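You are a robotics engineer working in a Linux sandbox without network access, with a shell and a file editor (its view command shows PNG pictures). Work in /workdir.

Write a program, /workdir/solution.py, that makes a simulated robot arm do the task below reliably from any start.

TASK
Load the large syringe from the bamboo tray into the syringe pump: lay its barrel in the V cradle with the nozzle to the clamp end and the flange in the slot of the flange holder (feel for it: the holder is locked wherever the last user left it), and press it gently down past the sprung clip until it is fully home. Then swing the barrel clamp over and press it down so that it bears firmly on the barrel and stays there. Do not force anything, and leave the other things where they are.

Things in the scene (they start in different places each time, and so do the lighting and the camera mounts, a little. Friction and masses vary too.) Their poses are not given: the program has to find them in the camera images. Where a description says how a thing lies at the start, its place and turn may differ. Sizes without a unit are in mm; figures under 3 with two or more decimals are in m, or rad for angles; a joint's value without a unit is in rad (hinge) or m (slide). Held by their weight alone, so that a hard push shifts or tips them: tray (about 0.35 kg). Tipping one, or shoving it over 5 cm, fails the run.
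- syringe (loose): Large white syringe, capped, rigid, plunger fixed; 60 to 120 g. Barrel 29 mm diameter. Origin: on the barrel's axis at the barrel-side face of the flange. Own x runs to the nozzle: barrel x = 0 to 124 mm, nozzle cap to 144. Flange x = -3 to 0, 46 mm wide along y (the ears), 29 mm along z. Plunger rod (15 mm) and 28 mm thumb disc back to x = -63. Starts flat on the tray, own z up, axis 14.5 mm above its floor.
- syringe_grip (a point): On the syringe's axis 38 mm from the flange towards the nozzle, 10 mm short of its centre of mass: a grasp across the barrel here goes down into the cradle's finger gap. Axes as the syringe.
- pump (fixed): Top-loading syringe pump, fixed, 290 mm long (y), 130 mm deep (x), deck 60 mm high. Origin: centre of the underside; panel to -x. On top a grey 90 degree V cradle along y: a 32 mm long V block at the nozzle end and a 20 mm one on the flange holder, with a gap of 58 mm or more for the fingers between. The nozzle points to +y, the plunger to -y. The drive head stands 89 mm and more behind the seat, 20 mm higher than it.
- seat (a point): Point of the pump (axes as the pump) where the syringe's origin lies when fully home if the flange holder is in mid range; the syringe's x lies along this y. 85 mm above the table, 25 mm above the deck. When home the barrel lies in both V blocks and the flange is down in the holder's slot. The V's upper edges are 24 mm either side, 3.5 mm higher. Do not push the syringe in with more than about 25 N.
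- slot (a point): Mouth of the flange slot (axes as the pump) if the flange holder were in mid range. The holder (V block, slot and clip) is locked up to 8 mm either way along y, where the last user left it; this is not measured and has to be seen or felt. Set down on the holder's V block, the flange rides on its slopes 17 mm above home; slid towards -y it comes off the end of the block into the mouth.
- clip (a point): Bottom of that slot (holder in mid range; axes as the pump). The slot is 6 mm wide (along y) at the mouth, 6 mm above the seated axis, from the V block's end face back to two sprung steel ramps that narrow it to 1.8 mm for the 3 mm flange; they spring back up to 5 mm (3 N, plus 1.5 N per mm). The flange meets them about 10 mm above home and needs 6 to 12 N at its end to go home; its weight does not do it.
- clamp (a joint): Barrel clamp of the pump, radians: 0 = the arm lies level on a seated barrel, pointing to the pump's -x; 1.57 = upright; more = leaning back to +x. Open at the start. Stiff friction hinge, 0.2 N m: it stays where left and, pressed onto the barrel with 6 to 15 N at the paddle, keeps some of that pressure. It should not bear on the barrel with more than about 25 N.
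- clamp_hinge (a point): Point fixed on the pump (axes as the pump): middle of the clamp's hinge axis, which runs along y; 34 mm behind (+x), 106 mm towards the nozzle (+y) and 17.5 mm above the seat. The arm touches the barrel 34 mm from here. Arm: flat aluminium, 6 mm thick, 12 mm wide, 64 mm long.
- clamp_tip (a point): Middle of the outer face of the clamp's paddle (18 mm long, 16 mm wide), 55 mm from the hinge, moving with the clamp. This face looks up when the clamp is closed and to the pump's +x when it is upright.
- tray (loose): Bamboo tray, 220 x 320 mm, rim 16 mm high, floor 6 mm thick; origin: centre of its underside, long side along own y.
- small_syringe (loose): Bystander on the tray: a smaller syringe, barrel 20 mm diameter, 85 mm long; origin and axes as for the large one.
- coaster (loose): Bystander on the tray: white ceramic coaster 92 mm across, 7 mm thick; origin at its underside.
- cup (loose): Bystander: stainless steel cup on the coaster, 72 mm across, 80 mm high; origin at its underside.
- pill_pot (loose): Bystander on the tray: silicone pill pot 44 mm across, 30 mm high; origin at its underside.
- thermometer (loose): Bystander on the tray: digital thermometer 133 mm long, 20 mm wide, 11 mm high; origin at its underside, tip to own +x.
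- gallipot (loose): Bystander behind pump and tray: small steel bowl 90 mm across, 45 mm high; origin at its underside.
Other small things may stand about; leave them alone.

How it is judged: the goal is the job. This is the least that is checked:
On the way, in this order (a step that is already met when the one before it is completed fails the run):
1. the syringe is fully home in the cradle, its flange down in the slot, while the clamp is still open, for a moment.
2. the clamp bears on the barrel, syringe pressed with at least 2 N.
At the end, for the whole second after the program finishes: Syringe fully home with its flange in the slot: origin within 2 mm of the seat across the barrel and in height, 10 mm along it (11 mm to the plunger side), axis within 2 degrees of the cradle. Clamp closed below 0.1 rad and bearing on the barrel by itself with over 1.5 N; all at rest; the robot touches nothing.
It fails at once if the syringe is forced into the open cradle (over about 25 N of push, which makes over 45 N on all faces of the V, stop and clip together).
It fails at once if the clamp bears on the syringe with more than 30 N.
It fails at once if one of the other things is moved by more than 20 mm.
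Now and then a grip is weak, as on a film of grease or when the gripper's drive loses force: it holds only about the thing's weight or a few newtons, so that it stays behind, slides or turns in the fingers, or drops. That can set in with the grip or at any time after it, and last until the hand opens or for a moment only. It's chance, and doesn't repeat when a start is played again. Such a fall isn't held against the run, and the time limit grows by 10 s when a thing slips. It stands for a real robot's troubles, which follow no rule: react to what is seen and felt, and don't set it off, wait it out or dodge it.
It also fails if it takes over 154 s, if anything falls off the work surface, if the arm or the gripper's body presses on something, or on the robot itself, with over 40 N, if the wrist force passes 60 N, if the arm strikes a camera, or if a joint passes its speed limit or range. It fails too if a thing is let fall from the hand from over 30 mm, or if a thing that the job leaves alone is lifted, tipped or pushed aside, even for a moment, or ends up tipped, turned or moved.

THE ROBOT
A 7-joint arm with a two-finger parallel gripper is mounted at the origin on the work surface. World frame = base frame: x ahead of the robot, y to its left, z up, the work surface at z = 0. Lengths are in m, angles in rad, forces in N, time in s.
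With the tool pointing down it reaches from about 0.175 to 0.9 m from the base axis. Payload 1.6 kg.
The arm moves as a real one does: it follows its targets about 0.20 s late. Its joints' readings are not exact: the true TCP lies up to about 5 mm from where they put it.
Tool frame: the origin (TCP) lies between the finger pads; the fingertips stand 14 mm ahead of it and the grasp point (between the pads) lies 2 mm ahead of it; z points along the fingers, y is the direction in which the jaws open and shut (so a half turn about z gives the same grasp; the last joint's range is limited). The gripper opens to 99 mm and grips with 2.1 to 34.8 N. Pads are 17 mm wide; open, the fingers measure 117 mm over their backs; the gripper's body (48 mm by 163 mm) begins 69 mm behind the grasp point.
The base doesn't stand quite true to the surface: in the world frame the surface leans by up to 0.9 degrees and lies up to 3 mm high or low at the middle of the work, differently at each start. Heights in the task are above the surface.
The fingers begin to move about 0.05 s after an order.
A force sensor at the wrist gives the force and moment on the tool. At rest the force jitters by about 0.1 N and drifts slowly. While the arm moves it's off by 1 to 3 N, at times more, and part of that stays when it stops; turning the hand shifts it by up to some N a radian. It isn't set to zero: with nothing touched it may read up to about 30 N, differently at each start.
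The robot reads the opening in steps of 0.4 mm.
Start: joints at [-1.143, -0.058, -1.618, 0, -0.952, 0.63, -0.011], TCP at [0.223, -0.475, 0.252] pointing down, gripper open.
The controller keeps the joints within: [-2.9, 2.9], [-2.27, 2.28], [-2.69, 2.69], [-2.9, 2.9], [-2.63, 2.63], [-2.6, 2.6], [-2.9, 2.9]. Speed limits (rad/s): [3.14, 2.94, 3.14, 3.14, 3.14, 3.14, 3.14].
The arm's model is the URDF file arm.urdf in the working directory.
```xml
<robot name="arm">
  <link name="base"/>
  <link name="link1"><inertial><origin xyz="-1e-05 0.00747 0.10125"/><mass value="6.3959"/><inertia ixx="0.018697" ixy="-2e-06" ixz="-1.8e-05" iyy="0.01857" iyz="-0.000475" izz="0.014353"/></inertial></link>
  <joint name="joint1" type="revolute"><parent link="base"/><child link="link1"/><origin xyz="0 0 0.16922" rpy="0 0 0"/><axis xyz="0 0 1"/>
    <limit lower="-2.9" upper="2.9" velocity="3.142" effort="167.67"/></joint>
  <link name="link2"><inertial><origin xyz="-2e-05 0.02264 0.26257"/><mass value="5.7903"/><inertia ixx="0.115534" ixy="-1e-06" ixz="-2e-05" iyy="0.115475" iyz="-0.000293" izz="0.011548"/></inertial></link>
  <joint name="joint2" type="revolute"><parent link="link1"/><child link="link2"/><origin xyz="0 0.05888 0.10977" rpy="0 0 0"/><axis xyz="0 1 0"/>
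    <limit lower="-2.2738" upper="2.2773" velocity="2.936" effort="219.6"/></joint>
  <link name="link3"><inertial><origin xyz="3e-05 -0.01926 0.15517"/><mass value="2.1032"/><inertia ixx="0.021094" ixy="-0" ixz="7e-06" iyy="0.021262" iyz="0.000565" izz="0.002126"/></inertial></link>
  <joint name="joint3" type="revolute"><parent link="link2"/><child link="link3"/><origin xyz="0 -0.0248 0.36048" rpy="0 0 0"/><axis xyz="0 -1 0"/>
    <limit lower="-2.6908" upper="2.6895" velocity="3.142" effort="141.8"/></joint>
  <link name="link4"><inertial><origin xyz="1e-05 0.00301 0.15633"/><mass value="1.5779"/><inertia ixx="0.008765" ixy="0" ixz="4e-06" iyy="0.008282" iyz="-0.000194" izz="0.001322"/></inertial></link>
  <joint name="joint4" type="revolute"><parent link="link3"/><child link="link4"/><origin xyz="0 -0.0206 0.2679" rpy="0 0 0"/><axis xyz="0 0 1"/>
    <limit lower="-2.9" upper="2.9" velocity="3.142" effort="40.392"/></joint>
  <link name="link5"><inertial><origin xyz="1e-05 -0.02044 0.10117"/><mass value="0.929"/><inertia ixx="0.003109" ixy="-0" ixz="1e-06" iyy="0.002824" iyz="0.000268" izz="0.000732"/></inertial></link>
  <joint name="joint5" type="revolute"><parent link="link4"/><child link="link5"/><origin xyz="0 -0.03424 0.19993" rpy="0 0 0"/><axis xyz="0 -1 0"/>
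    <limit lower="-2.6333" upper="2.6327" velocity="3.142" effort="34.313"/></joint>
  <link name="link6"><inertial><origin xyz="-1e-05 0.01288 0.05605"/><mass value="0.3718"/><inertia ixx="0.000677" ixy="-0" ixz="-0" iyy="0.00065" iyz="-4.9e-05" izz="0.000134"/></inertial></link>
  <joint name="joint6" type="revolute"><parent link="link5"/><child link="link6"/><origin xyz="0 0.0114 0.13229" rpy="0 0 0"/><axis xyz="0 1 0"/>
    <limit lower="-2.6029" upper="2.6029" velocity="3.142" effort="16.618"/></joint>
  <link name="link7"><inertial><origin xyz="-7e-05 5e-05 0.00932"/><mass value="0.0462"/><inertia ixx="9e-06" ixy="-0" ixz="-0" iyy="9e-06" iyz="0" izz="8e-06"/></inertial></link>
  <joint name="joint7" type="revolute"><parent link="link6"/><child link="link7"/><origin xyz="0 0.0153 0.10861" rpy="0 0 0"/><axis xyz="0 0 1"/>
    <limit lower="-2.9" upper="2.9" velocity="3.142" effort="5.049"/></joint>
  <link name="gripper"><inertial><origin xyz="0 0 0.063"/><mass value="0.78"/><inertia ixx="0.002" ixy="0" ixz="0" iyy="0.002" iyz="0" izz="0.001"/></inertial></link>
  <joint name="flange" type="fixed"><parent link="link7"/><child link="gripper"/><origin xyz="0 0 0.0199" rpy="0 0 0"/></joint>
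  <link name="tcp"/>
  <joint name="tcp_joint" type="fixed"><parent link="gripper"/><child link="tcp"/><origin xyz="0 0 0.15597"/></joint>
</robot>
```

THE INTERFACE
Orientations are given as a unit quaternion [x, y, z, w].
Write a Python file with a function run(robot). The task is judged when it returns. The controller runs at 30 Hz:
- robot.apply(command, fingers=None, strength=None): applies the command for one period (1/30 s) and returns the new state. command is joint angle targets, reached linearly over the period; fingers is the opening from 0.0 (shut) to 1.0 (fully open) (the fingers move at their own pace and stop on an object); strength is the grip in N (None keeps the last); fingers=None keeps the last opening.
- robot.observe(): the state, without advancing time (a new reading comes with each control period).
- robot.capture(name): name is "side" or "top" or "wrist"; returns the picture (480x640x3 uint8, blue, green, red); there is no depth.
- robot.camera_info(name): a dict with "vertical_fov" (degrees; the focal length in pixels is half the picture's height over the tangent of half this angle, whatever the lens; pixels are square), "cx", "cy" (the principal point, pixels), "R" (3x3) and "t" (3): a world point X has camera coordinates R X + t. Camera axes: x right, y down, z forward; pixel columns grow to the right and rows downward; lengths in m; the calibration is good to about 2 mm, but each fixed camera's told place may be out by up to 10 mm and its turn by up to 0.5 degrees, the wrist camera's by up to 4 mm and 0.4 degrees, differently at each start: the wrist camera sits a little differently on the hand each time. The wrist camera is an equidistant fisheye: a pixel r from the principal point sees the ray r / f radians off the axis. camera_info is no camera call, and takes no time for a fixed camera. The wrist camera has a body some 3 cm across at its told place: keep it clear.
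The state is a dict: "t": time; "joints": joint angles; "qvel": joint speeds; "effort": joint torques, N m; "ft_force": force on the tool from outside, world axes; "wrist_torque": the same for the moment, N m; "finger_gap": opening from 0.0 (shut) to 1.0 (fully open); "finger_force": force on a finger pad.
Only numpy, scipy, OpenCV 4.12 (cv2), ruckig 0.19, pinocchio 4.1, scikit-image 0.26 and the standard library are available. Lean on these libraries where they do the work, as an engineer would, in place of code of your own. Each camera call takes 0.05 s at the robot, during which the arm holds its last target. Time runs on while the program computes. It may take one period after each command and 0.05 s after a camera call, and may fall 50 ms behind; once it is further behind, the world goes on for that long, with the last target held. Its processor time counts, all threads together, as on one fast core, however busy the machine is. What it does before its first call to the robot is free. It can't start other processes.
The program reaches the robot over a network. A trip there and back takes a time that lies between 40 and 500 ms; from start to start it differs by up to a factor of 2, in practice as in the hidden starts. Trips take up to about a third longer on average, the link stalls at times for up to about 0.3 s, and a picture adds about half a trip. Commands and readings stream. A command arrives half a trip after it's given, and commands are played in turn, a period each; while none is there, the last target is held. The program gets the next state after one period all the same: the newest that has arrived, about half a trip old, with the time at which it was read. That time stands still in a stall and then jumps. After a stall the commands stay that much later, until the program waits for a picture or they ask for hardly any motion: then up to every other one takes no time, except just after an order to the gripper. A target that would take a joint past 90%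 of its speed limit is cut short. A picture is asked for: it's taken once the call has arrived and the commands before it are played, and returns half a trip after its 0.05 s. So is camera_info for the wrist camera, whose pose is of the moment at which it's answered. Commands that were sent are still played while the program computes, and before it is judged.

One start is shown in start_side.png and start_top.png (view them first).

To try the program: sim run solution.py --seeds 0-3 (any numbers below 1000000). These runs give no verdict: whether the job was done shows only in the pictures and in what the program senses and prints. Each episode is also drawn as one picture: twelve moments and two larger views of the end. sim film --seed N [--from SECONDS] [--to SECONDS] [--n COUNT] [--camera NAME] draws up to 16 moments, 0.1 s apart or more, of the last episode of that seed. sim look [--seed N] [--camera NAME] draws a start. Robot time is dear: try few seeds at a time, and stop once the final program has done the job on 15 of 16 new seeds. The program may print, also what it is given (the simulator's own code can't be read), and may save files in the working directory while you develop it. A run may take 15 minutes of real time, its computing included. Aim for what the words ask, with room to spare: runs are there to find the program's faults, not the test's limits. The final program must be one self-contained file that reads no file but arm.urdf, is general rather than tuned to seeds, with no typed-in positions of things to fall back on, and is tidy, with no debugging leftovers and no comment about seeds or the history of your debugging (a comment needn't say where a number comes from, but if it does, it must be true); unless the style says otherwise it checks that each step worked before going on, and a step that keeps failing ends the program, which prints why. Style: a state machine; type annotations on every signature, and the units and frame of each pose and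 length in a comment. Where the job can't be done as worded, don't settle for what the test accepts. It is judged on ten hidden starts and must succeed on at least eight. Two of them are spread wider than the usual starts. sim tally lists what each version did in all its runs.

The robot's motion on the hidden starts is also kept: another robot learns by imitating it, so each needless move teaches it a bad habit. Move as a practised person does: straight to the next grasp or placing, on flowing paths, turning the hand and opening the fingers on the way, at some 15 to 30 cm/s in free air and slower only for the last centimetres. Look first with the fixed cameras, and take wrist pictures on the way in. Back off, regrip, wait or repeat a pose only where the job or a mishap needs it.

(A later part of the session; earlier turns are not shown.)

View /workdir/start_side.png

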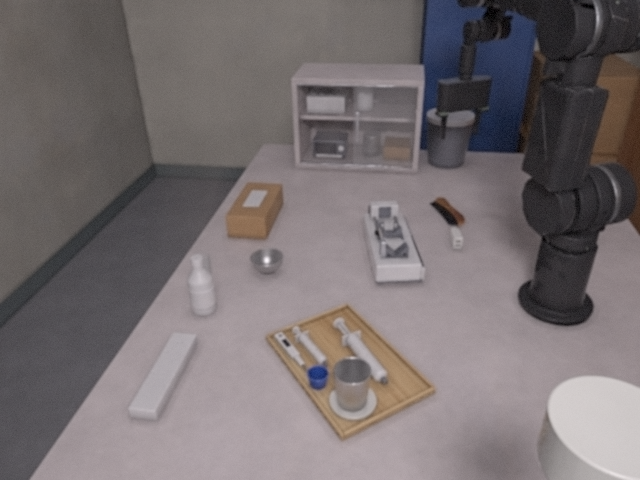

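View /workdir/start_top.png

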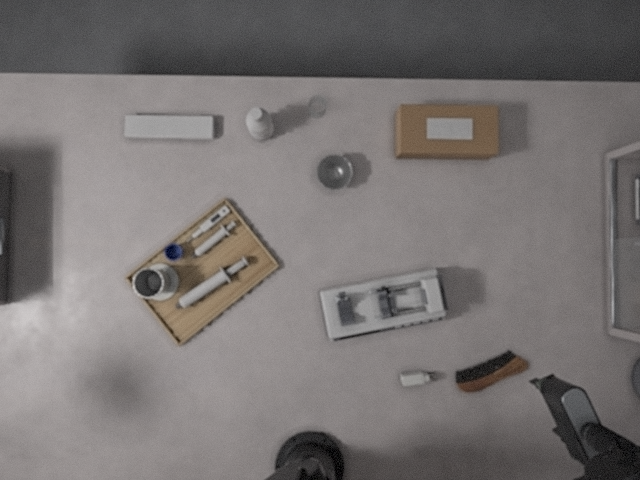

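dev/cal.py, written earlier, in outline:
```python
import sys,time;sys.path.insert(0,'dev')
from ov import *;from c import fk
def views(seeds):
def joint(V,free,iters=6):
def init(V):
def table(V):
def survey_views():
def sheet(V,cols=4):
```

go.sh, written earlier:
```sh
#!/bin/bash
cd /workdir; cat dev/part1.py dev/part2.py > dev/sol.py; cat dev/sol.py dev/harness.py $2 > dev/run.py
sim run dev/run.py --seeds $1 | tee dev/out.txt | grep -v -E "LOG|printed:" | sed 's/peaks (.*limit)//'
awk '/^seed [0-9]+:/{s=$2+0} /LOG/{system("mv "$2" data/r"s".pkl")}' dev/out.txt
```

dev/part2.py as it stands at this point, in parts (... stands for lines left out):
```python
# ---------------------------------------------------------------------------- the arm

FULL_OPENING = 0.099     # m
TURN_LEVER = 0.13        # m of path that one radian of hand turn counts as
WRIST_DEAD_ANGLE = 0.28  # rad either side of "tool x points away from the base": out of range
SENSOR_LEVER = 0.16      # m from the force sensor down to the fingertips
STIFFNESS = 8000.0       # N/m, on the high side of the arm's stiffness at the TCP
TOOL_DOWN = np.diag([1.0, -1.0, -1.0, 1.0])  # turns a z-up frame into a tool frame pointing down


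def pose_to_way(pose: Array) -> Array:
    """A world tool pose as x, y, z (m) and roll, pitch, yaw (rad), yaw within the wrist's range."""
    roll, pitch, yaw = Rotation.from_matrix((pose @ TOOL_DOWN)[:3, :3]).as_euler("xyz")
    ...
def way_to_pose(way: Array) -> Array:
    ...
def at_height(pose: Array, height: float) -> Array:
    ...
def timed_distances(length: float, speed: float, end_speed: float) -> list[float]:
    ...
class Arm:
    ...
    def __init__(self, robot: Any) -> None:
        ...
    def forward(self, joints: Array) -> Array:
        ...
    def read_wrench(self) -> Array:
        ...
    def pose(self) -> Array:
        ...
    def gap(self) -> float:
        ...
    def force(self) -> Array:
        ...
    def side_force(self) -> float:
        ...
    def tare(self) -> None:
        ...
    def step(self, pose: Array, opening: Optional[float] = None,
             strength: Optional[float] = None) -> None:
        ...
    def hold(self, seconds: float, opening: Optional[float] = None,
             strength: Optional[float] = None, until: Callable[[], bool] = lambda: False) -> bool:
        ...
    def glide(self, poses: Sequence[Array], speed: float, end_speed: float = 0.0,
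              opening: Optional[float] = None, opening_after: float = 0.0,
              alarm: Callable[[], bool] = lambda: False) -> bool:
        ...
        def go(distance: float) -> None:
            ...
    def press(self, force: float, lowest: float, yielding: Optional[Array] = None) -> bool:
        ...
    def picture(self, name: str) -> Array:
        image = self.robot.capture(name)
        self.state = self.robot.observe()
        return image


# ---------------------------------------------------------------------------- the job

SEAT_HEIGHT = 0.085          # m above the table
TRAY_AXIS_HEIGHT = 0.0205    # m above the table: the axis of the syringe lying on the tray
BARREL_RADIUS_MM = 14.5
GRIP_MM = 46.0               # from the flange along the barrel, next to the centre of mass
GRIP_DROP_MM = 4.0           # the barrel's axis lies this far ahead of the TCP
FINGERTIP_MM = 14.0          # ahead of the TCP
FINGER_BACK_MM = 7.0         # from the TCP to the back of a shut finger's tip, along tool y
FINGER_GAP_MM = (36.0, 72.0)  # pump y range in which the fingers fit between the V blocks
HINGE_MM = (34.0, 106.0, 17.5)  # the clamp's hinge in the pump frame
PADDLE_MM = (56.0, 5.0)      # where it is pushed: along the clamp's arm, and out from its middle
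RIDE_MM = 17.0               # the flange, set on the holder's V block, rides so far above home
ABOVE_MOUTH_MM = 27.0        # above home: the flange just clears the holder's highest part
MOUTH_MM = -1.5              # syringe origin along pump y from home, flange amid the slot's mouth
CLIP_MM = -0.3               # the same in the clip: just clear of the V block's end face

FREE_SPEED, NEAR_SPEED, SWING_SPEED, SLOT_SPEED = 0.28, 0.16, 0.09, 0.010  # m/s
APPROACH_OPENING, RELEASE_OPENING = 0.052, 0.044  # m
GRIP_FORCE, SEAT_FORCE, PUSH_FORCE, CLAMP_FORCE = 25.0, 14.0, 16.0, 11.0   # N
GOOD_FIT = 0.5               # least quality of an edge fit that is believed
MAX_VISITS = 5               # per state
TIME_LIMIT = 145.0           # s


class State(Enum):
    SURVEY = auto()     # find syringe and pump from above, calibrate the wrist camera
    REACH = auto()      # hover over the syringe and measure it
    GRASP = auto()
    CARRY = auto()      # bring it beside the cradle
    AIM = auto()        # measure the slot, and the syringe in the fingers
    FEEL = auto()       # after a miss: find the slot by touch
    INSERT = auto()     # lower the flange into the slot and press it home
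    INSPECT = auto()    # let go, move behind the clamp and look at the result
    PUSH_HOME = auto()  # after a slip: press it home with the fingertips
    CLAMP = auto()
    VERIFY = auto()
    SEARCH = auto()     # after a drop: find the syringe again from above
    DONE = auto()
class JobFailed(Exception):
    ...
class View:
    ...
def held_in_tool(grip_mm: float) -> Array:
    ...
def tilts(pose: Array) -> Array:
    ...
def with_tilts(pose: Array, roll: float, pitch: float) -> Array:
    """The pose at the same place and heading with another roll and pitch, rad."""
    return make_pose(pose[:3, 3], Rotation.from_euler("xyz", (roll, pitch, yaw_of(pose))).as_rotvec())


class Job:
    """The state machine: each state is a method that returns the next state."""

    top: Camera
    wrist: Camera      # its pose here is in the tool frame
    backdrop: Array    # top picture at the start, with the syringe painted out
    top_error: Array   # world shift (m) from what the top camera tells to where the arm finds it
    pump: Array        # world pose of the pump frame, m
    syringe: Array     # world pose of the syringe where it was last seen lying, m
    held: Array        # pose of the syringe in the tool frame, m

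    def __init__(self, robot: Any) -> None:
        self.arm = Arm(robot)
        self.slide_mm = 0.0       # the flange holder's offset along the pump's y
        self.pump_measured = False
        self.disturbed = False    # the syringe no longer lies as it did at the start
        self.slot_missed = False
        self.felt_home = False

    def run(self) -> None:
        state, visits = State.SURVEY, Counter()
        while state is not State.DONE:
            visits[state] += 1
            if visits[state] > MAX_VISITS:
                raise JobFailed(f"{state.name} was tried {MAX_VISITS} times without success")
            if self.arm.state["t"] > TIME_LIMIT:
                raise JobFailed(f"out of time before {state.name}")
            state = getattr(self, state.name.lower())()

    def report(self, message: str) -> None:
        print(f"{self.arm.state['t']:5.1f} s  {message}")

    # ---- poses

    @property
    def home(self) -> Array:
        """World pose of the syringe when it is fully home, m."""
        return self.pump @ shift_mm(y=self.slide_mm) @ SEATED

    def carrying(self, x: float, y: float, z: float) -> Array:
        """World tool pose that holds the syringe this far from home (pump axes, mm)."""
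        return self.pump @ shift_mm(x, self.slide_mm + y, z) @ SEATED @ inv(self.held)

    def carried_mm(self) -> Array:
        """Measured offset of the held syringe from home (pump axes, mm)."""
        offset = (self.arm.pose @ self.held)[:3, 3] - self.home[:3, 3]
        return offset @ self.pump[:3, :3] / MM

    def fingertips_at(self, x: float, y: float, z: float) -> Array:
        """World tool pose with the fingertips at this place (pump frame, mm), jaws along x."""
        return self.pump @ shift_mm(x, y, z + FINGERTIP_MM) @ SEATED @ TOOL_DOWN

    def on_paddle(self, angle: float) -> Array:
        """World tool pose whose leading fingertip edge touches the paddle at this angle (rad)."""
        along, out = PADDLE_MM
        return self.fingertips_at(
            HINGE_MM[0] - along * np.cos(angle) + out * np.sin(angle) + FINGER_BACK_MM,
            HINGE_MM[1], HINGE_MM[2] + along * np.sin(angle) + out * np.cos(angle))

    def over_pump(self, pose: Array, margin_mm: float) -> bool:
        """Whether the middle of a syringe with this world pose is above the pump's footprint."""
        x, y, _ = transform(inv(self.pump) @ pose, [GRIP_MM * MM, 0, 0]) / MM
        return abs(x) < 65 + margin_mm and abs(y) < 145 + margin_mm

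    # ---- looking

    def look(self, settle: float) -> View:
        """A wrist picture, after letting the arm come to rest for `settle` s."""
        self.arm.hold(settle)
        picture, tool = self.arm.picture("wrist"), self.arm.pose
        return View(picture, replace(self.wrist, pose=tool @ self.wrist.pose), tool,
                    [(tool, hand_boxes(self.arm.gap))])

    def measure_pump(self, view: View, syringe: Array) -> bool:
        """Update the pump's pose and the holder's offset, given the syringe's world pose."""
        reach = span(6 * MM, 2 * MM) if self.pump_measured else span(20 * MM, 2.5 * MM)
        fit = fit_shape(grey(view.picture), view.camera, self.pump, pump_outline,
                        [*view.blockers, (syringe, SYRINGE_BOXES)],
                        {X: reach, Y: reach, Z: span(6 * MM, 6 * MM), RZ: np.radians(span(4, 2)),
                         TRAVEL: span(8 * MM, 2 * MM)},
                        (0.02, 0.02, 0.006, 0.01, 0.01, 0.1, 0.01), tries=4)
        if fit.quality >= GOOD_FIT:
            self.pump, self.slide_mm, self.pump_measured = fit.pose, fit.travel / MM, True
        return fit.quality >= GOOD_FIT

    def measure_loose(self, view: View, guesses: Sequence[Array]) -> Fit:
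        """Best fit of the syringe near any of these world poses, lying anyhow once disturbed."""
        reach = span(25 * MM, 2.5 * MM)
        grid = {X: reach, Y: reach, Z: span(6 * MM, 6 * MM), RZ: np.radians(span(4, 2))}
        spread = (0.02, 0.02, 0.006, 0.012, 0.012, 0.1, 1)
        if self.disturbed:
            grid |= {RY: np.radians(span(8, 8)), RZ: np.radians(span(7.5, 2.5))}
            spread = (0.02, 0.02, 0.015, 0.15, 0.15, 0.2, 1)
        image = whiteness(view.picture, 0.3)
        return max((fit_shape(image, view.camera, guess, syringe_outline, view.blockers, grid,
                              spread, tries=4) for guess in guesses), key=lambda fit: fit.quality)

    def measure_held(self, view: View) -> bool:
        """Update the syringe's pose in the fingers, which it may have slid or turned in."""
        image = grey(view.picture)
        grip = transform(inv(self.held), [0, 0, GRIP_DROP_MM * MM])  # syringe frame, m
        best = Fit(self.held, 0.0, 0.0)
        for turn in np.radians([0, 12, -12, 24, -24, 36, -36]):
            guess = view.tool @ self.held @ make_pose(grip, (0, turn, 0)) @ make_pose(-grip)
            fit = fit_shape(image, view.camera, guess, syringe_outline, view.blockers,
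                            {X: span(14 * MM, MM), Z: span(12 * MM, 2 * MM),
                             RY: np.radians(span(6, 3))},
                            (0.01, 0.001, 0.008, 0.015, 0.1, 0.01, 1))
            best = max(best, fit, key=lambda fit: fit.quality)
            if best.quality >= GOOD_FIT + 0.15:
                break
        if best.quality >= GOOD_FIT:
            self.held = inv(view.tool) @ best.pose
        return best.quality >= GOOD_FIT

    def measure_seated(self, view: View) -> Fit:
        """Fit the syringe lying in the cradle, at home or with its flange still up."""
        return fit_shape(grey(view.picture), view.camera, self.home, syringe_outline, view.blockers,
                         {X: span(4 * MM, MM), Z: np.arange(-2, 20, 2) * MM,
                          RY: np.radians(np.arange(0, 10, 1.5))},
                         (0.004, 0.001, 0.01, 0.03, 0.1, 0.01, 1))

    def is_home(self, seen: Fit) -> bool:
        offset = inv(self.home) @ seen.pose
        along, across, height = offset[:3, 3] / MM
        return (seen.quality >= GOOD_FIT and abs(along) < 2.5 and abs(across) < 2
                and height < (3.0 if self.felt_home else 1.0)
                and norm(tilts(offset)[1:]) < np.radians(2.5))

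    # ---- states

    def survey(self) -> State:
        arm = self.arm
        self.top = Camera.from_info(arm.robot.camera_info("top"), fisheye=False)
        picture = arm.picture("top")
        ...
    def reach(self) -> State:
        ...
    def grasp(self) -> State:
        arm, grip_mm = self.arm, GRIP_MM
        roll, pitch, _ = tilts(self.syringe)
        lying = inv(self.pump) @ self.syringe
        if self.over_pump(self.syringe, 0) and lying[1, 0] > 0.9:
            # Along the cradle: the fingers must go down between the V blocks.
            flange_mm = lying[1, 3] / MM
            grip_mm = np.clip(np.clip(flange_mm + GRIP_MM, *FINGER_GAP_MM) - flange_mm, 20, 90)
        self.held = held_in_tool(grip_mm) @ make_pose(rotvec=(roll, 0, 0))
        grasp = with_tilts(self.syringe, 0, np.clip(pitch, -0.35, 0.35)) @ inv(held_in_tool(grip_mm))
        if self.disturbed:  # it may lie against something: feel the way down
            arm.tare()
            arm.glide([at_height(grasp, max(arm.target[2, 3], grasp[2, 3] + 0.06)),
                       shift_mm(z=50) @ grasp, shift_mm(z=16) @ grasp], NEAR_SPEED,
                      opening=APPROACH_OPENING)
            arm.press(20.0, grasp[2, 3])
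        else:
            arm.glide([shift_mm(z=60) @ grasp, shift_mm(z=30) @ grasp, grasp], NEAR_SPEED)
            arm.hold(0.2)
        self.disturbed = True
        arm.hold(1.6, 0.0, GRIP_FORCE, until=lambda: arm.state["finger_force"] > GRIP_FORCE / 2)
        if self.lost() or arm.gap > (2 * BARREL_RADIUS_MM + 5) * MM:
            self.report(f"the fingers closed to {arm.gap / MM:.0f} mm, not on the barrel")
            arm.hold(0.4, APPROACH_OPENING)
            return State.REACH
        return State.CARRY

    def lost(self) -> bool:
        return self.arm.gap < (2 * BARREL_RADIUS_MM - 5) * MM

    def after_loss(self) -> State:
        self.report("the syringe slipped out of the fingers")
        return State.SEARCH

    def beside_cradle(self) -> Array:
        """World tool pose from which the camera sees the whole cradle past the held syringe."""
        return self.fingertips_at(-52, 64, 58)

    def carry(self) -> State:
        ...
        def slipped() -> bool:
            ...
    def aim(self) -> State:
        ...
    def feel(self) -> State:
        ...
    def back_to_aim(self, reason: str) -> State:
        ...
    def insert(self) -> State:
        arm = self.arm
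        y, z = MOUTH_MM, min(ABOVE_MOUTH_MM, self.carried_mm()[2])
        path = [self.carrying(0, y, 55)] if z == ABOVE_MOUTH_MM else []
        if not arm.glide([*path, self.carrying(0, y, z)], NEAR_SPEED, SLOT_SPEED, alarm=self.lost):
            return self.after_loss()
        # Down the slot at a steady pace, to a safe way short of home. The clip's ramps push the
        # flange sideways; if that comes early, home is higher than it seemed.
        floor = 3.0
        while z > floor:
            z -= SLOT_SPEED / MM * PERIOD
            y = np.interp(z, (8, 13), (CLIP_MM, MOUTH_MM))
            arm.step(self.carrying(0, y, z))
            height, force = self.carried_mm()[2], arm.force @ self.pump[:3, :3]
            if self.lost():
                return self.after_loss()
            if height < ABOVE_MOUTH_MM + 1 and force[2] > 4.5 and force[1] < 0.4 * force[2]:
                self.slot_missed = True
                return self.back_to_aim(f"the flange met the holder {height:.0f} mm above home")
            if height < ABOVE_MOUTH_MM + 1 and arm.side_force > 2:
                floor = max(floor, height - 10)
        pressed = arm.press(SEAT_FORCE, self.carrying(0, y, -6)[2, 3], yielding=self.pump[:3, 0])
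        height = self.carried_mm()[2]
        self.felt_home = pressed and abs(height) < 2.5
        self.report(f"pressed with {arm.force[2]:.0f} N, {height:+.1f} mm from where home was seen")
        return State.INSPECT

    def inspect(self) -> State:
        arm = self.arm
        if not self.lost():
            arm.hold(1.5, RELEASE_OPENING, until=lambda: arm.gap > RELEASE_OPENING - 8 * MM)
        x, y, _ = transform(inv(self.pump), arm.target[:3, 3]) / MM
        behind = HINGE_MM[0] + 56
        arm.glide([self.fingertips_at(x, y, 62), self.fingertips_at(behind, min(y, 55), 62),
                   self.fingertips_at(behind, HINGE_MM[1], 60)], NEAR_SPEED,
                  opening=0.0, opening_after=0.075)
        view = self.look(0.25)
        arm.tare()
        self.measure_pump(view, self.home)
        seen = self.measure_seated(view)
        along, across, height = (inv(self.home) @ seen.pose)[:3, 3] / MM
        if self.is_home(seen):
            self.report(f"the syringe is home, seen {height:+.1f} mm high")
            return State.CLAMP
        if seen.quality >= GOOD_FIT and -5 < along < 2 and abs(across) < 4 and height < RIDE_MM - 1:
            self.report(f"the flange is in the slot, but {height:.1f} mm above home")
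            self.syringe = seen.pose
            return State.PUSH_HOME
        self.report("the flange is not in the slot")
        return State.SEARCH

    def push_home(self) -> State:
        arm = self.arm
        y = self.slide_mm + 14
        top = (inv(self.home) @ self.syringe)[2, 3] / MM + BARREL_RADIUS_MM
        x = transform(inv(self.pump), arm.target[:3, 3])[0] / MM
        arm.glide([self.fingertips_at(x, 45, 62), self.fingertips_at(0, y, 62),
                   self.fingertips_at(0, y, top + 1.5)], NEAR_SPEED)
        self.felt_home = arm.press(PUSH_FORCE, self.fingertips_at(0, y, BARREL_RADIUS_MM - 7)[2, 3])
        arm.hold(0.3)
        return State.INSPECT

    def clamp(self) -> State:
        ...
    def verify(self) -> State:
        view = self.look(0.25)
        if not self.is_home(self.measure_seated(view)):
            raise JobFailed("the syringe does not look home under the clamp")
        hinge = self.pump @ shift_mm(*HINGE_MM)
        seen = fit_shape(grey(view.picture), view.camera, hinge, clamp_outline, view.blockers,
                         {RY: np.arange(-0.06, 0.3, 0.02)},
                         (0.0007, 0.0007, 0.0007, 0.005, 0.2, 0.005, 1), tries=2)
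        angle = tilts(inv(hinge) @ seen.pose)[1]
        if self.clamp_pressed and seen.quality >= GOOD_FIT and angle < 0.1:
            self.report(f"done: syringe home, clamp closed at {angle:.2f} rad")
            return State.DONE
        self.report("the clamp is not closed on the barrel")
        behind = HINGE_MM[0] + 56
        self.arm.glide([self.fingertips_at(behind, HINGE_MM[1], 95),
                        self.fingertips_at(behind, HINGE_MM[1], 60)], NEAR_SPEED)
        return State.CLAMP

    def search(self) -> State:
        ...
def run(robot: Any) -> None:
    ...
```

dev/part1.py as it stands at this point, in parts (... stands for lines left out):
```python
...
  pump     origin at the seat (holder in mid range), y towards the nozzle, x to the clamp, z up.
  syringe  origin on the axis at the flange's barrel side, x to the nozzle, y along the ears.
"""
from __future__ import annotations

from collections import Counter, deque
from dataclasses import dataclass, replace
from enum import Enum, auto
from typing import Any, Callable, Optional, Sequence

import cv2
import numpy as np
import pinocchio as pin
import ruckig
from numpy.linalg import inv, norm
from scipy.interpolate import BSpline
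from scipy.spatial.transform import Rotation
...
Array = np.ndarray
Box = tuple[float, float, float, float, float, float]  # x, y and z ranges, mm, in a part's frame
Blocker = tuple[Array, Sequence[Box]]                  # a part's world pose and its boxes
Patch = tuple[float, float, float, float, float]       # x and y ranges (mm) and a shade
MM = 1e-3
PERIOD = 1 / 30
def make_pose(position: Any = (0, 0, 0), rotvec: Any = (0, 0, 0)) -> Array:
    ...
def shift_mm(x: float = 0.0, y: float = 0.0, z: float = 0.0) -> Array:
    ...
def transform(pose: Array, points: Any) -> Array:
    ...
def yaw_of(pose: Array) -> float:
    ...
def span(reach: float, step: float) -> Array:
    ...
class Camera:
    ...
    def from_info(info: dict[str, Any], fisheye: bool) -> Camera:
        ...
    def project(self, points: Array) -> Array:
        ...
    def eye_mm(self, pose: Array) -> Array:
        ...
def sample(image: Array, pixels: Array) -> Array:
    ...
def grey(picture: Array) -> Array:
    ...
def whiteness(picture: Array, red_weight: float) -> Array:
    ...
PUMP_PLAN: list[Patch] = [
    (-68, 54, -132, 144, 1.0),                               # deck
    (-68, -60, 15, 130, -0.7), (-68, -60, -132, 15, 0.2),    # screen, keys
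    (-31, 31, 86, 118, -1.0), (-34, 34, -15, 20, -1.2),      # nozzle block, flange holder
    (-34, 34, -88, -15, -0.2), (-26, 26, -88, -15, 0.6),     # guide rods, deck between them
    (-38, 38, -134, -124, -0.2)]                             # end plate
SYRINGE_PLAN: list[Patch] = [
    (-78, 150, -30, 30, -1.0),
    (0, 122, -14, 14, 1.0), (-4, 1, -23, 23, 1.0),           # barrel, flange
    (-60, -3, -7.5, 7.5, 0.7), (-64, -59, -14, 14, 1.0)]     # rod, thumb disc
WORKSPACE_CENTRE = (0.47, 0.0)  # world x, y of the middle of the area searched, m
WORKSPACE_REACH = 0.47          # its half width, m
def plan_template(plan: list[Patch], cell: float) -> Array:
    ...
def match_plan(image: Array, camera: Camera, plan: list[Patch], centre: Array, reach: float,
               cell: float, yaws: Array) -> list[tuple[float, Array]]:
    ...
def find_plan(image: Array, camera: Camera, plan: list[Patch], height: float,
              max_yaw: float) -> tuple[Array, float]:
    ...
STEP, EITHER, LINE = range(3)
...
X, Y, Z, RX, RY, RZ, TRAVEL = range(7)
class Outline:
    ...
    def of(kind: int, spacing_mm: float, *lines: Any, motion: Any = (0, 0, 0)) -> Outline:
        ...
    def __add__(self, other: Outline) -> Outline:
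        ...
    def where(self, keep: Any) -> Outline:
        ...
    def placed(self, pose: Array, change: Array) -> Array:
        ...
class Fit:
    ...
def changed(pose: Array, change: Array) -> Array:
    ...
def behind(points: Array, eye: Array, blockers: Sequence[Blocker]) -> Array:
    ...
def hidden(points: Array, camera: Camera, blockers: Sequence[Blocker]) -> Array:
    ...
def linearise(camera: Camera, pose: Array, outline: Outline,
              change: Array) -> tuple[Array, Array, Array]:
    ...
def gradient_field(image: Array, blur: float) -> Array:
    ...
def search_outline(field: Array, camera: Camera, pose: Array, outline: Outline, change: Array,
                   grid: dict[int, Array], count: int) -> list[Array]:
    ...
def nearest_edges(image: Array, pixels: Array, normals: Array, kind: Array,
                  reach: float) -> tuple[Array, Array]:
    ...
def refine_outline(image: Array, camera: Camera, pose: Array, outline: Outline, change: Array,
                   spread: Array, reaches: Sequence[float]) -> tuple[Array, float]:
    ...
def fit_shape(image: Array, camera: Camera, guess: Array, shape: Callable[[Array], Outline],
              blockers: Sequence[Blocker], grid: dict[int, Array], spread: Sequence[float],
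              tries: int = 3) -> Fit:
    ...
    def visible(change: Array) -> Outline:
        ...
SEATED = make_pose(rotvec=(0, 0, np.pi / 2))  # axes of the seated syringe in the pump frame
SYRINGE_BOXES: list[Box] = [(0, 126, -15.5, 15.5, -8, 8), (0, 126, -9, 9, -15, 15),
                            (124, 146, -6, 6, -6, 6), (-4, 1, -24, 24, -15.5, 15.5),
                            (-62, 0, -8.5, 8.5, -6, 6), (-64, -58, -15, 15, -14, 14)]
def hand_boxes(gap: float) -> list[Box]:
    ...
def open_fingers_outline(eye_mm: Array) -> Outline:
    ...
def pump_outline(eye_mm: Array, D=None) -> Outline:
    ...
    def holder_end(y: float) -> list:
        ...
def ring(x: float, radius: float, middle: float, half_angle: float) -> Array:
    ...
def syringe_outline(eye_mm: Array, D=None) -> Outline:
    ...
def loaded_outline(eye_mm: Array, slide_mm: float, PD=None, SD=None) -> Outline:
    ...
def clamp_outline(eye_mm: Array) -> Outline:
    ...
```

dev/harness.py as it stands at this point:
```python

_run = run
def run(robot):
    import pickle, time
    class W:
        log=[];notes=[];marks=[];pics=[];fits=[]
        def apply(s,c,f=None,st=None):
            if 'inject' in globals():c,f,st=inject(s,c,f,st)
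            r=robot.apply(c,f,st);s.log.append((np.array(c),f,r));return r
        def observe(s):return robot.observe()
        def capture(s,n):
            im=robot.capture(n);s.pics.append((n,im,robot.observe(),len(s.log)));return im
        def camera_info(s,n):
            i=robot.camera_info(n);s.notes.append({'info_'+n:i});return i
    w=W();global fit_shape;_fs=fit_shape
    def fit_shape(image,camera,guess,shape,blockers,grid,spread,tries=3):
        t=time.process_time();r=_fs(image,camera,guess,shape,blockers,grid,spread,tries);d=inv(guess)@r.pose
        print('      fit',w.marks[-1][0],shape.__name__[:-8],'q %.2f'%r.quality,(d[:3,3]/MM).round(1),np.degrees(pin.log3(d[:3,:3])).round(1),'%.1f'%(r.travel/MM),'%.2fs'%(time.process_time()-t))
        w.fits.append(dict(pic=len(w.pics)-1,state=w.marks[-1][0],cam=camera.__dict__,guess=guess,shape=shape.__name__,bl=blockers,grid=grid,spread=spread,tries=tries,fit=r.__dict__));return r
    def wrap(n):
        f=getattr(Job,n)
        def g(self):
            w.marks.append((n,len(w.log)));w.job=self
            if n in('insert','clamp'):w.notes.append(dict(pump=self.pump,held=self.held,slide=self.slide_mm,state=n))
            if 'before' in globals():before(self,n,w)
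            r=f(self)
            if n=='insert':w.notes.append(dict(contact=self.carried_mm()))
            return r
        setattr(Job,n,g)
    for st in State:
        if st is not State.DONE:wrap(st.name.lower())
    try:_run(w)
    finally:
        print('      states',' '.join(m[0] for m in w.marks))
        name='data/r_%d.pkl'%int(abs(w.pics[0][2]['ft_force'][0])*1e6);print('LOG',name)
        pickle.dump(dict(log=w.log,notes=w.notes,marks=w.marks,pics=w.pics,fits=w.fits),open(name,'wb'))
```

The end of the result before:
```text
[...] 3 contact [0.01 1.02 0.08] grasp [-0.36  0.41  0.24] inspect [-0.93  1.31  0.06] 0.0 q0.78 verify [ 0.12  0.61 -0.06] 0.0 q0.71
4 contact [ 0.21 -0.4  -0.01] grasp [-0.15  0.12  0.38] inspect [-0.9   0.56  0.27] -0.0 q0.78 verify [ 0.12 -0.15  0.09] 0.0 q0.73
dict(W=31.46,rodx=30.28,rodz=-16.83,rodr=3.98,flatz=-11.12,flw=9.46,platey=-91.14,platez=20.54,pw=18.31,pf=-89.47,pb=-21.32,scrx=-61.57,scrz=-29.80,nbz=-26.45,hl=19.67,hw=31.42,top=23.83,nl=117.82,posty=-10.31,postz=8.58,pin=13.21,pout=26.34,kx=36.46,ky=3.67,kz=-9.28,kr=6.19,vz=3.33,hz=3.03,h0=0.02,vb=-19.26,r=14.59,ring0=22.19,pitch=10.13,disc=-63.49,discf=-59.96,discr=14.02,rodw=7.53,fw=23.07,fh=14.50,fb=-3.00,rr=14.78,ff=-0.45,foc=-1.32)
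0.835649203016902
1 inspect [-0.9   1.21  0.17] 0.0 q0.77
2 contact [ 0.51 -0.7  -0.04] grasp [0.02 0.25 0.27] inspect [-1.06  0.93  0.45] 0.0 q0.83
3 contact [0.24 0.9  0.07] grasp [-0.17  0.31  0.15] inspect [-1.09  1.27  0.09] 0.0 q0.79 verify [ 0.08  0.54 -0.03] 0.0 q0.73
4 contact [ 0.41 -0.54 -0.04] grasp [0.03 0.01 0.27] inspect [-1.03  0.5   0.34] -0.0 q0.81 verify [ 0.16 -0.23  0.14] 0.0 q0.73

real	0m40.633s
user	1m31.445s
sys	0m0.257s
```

```bash
cd /workdir; python - <<'E'
import re
s=open('dev/part1.py').read()
s=re.sub(r"PD=dict\(.*?\)","PD=dict(W=31.48,rodx=30.28,rodz=-17.24,rodr=3.99,flatz=-11.42,flw=9.47,platey=-91.40,platez=20.24,pw=18.30,pf=-89.55,pb=-21.67,scrx=-61.58,scrz=-30.64,nbz=-27.14,hl=19.70,hw=31.46,top=23.87,nl=117.73,posty=-10.33,postz=8.46,pin=13.21,pout=26.34,kx=36.37,ky=3.68,kz=-9.36,kr=6.20,vz=2.93,hz=2.73,h0=0.03,vb=-19.87)",s)
s=re.sub(r"SD=dict\(.*?\)","SD=dict(r=14.59,ring0=22.19,pitch=10.10,disc=-63.69,discf=-60.21,discr=13.95,rodw=7.52,fw=23.12,fh=14.50,fb=-3.00,rr=15.18,ff=-0.44)",s)
open('dev/part1.py','w').write(s)
E
cat dev/part1.py dev/part2.py > dev/sol.py; cat > dev/prof.py <<'E'
from cal import *
import cProfile,pstats
V=views([1,2,3,4]);p=cProfile.Profile();p.runcall(init,V);table(V);pstats.Stats(p).sort_stats('cumtime').print_stats(22)
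E
OMP_NUM_THREADS=1 OPENBLAS_NUM_THREADS=1 python dev/prof.py | cut -c1-150
```

```text
1 reach syringe [-12.23  -5.03  -2.74] [-0.01 -0.42  0.53] 0.0 q 0.86 t 0.08
1 aim syringe [-0.06  0.41  0.85] [ 0.07  0.21 -0.01] 0.0 q 0.78 t 0.05
1 aim pump_ou [ 3.02  0.65 -0.86] [0.69 0.81 2.32] -1.4 q 0.84 t 0.15
2 reach syringe [ 0.15  9.69 -7.45] [-0.17 -0.4  -0.2 ] 0.0 q 0.80 t 0.08
2 aim syringe [ 0.06  0.85 -0.84] [-0.01 -0.19 -0.18] 0.0 q 0.90 t 0.05
2 aim pump_ou [-4.55 -0.02 -1.67] [0.34 0.1  0.09] 4.4 q 0.92 t 0.14
3 reach syringe [ 4.78  3.67 -7.17] [-0.13 -0.41 -0.37] 0.0 q 0.79 t 0.07
3 aim syringe [-0.59  0.47 -0.49] [-0.18  0.17  0.13] 0.0 q 0.88 t 0.05
3 aim pump_ou [ 2.79  6.51 -5.69] [ 0.24 -0.68  0.69] 2.3 q 0.89 t 0.16
4 reach syringe [  1.3  -11.18   1.56] [-0.12  0.4   0.44] 0.0 q 0.90 t 0.07
4 aim syringe [ 0.03  0.4  -0.56] [0.18 0.22 0.1 ] 0.0 q 0.91 t 0.05
4 aim pump_ou [-13.28   6.     0.82] [-0.1   0.42  1.54] -1.5 q 0.90 t 0.16
         186006 function calls in 1.116 seconds

   Ordered by: cumulative time
   List reduced from 170 to 22 due to restriction <22>

   ncalls  tottime  percall  cumtime  percall filename:lineno(function)
        1    0.003    0.003    1.117    1.117 /workdir/dev/cal.py:38(init)
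       12    0.003    0.000    1.112    0.093 /workdir/dev/sol.py:338(fit_shape)
       60    0.154    0.003    0.450    0.008 /workdir/dev/sol.py:274(search_outline)
       96    0.028    0.000    0.376    0.004 /workdir/dev/sol.py:318(refine_outline)
      884    0.002    0.000    0.207    0.000 /workdir/dev/sol.py:98(sample)
       60    0.001    0.000    0.204    0.003 /workdir/dev/sol.py:345(visible)
      884    0.197    0.000    0.197    0.000 {remap}
      240    0.105    0.000    0.192    0.001 /workdir/dev/sol.py:298(nearest_edges)
     3772    0.162    0.000    0.162    0.000 {method 'reduce' of 'numpy.ufunc' objects}
      300    0.019    0.000    0.150    0.001 /workdir/dev/sol.py:254(linearise)
     1176    0.001    0.000    0.105    0.000 {method 'max' of 'numpy.ndarray' objects}
       60    0.002    0.000    0.105    0.002 /workdir/dev/sol.py:247(hidden)
       60    0.015    0.000    0.100    0.002 /workdir/dev/sol.py:234(behind)
       24    0.019    0.001    0.069    0.003 /workdir/dev/sol.py:266(gradient_field)
       40    0.005    0.000    0.060    0.001 /workdir/dev/sol.py:426(syringe_outline)
     2760    0.058    0.000    0.058    0.000 /workdir/dev/sol.py:86(project)
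      240    0.023    0.000    0.054    0.000 /workdir/dev/sol.py:200(of)
     2460    0.012    0.000    0.051    0.000 /workdir/dev/sol.py:218(placed)
     1080    0.001    0.000    0.039    0.000 {method 'min' of 'numpy.ndarray' objects}
       36    0.032    0.001    0.032    0.001 {GaussianBlur}
```

```bash
cd /workdir; python - <<'E'
s=open('dev/part2.py').read()
def rep(a,b,c=1):
    global s
    assert s.count(a)>=1,a
    s=s.replace(a,b)
def between(a,b,new):
    global s
    i=s.index(a);j=s.index(b,i);s=s[:i]+new+s[j:]
rep("STIFFNESS = 8000.0 ","STIFFNESS = 7000.0 ")
rep("25.0, 14.0, 16.0, 11.0","25.0, 15.0, 16.0, 11.0")
rep("fingertips_at(-52, 64, 58)","fingertips_at(-58, 60, 62)")
between("    def measure_seated","    # ---- states",'''    def measure_loaded(self, view: View) -> Optional[float]:
        """How far (mm) the flange of the syringe in the cradle is above home; None if it is not
        seen in the cradle. Updates the pump's pose as well."""
        reach = span(3 * MM, MM)
        fit = fit_shape(grey(view.picture), view.camera, self.pump,
                        partial(loaded_outline, slide_mm=self.slide_mm), view.blockers,
                        {X: reach, Y: reach, Z: span(2 * MM, 2 * MM), TRAVEL: np.arange(-2, 26, 2) * MM},
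                        (0.002, 0.002, 0.001, 0.003, 0.003, 0.003, 0.02))
        if fit.quality < GOOD_FIT:
            return None
        self.pump = fit.pose
        return fit.travel / MM

''')
rep("from enum import Enum, auto","") if 0 else None
between("        self.measure_pump(view, self.home)","    def push_home",'''        lift = self.measure_loaded(view)
        if lift is None or lift > RIDE_MM - 2:
            self.report("the flange is not in the slot")
            return State.SEARCH
        if lift > (HOME_MM if self.felt_home else HOME_MM / 2):
            self.report(f"the flange is in the slot, but {lift:.1f} mm above home")
            self.lift_mm = lift
            return State.PUSH_HOME
        self.report(f"the syringe is home, flange seen {lift:+.1f} mm high")
        return State.CLAMP

''')
rep("        top = (inv(self.home) @ self.syringe)[2, 3] / MM + BARREL_RADIUS_MM\n","        top = self.lift_mm + BARREL_RADIUS_MM\n")
rep('''        if not self.is_home(self.measure_seated(view)):
''','''        lift = self.measure_loaded(view)
        if lift is None or lift > 2 * HOME_MM:
''')
rep("SEAT_HEIGHT = 0.085","HOME_MM = 1.6                # a flange seen no higher than this above home is taken as home\nSEAT_HEIGHT = 0.085")
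rep("        self.disturbed = True\n        arm.hold(1.6, 0.0, GRIP_FORCE, until=lambda: arm.state[\"finger_force\"] > GRIP_FORCE / 2)\n",'''        self.disturbed = True
        arm.hold(1.3, 0.0, GRIP_FORCE, until=self.firm)
        if not self.firm() and not self.lost():
            self.report("the grip is weak: gripping again")
            arm.hold(1.3, RELEASE_OPENING, until=self.released)
            arm.hold(1.3, 0.0, GRIP_FORCE, until=self.firm)
''')
rep("    def after_loss(self)",'''    def firm(self) -> bool:
        return self.arm.state["finger_force"] > 0.8 * GRIP_FORCE

    def released(self) -> bool:
        return self.arm.gap > RELEASE_OPENING - 8 * MM

    def after_loss(self)''')
rep("until=lambda: arm.gap > RELEASE_OPENING - 8 * MM","until=self.released")
rep("pressed = arm.press(SEAT_FORCE, self.carrying(0, y, -6)[2, 3], yielding=self.pump[:3, 0])","pressed = self.firm() and arm.press(SEAT_FORCE, self.carrying(0, y, -4)[2, 3],\n                                            yielding=self.pump[:3, 0])")
open('dev/part2.py','w').write(s)
s=open('dev/part1.py').read()
rep("from enum import Enum, auto\n","from enum import Enum, auto\nfrom functools import partial\n")
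open('dev/part1.py','w').write(s)
s=open('dev/harness.py').read()
rep("shape.__name__","getattr(shape,'__name__','loaded_outline')")
rep("grid=grid,","grid=grid,kw=getattr(shape,'keywords',{}),")
open('dev/harness.py','w').write(s)
E
dev/go.sh 5-8
```

```text
seed 5: ran (41.54 s, 0.58 s of it while the program computed)
  : {'wrist_N': 18.6, 'joint_speed': 0.31}
          fit survey open_fingers q 0.83 [-3.1 -1.   2.6] [0.  0.  0.1] 0.0 0.03s
          fit reach syringe q 0.90 [-0.2  2.  -2.5] [ 0.3 -0.7  0. ] 0.0 0.06s
      9.7 s  the syringe stayed behind
          fit reach syringe q 0.93 [-0.5  2.   0.1] [-1.8 -0.1  0. ] 0.0 0.11s
          fit aim syringe q 0.88 [0.  0.4 2.1] [ 0.3  0.3 -0. ] 0.0 0.03s
          fit aim pump q 0.84 [ 4.6  4.  -5.4] [0.3 0.2 1.1] -7.3 0.14s
     30.1 s  pressed with 14 N, +0.6 mm from where home was seen
          fit inspect loaded q 0.76 [-1.3  2.   0.3] [0.  0.  0.2] -0.3 0.06s
     33.5 s  the syringe is home, flange seen -0.3 mm high
     37.8 s  clamp pressed with 12 N, +0.7 mm from level
          fit verify loaded q 0.74 [ 1.3 -1.1  0.3] [-0.  -0.  -0.1] 0.1 0.06s
          fit verify clamp q 0.73 [-0.7  0.1  0.1] [-0.  -5.   0.1] 0.0 0.02s
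     39.9 s  done: syringe home, clamp closed at -0.09 rad
          states survey reach grasp carry reach grasp carry aim insert inspect clamp verify
seed 6: ran (37.53 s, 0.54 s of it while the program computed)
  : {'wrist_N': 16.73, 'joint_speed': 0.38}
          fit survey open_fingers q 0.89 [-0.4 -1.3 -2. ] [-0.1  0.  -0. ] 0.0 0.02s
          fit reach syringe q 0.91 [ 7.3  1.7 -1.2] [ 0.2 -0.  -0.3] 0.0 0.06s
          fit aim syringe q 0.84 [-0.8  0.3  1.4] [-0.2  0.2 -0.1] 0.0 0.04s
          fit aim pump q 0.79 [-3.1 -1.3  1.4] [ 0.4  0.5 -2.1] 5.4 0.16s
     19.0 s  pressed with 9 N, -3.1 mm from where home was seen
          fit inspect loaded q 0.81 [-2.   0.6 -0.3] [-0.   0.1 -0.1] 1.0 0.07s
     22.0 s  the flange is in the slot, but 1.0 mm above home
          fit inspect loaded q 0.80 [-0.  -0.   0.1] [ 0.1  0.1 -0. ] 0.2 0.07s
     29.2 s  the syringe is home, flange seen +0.2 mm high
     34.0 s  clamp pressed with 10 N, +0.3 mm from level
          fit verify loaded q 0.76 [ 1.5 -0.6  0.6] [-0.  0.  0.] 0.3 0.08s
          fit verify clamp q 0.63 [-0.2  0.1  0. ] [-0.  -3.7 -0. ] 0.0 0.02s
     35.9 s  done: syringe home, clamp closed at -0.06 rad
          states survey reach grasp carry aim insert inspect push_home inspect clamp verify
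seed 7: ran (31.02 s, 0.42 s of it while the program computed)
  : {'wrist_N': 19.18, 'joint_speed': 0.27}
          fit survey open_fingers q 0.98 [-0.4  1.1 -0.6] [-0.  -0.  -0.1] 0.0 0.03s
          fit reach syringe q 0.83 [ 0.9 -2.1 -0.6] [-0.  -0.6  0.3] 0.0 0.06s
          fit aim syringe q 0.90 [-0.9  0.5  1.5] [-0.4  0.1  0.1] 0.0 0.05s
          fit aim pump q 0.86 [ 0.8  3.2 -4.6] [ 0.7 -0.2 -0.4] 3.9 0.16s
     19.8 s  pressed with 14 N, +0.4 mm from where home was seen
          fit inspect loaded q 0.76 [-2.5  1.8 -0.5] [0.1 0.1 0.1] 0.0 0.06s
     23.1 s  the syringe is home, flange seen +0.0 mm high
     27.3 s  clamp pressed with 11 N, +1.3 mm from level
          fit verify loaded q 0.72 [ 1.5 -0.8  0.5] [-0.  0. -0.] 0.4 0.06s
          fit verify clamp q 0.61 [-0.1  0.6  0.1] [-0.  -3.5 -0. ] 0.0 0.02s
     29.4 s  done: syringe home, clamp closed at -0.06 rad
          states survey reach grasp carry aim insert inspect clamp verify
seed 8: ran (29.19 s, 0.46 s of it while the program computed)
  : {'wrist_N': 17.72, 'joint_speed': 0.32}
          fit survey open_fingers q 0.82 [ 0.6  1.4 -0.5] [0.1 0.  0.2] 0.0 0.03s
          fit reach syringe q 0.88 [ 7.5  1.  -2.8] [-0.1  0.3 -1. ] 0.0 0.07s
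          fit aim syringe q 0.87 [-0.5  0.5  0.8] [0.4 0.  0.1] 0.0 0.04s
          fit aim pump q 0.90 [-5.1  0.6 -2.8] [-0.1  0.4  0.7] 4.6 0.17s
     17.7 s  pressed with 14 N, +0.9 mm from where home was seen
          fit inspect loaded q 0.77 [-1.3  0.4  0.5] [ 0.   0.1 -0. ] -0.1 0.06s
     21.0 s  the syringe is home, flange seen -0.1 mm high
     25.4 s  clamp pressed with 10 N, +0.9 mm from level
          fit verify loaded q 0.74 [ 1.3 -0.8  0.3] [-0. -0.  0.] 0.3 0.07s
          fit verify clamp q 0.51 [-0.5  0.6  0.3] [-0.  -4.6  0. ] 0.0 0.02s
     27.6 s  done: syringe home, clamp closed at -0.08 rad
          states survey reach grasp carry aim insert inspect clamp verify
seed 5 drawn, picture: /workdir/pics/film_27_5.png
seed 6 drawn, picture: /workdir/pics/film_27_6.png
seed 7 drawn, picture: /workdir/pics/film_27_7.png
seed 8 drawn, picture: /workdir/pics/film_27_8.png
4 run
```

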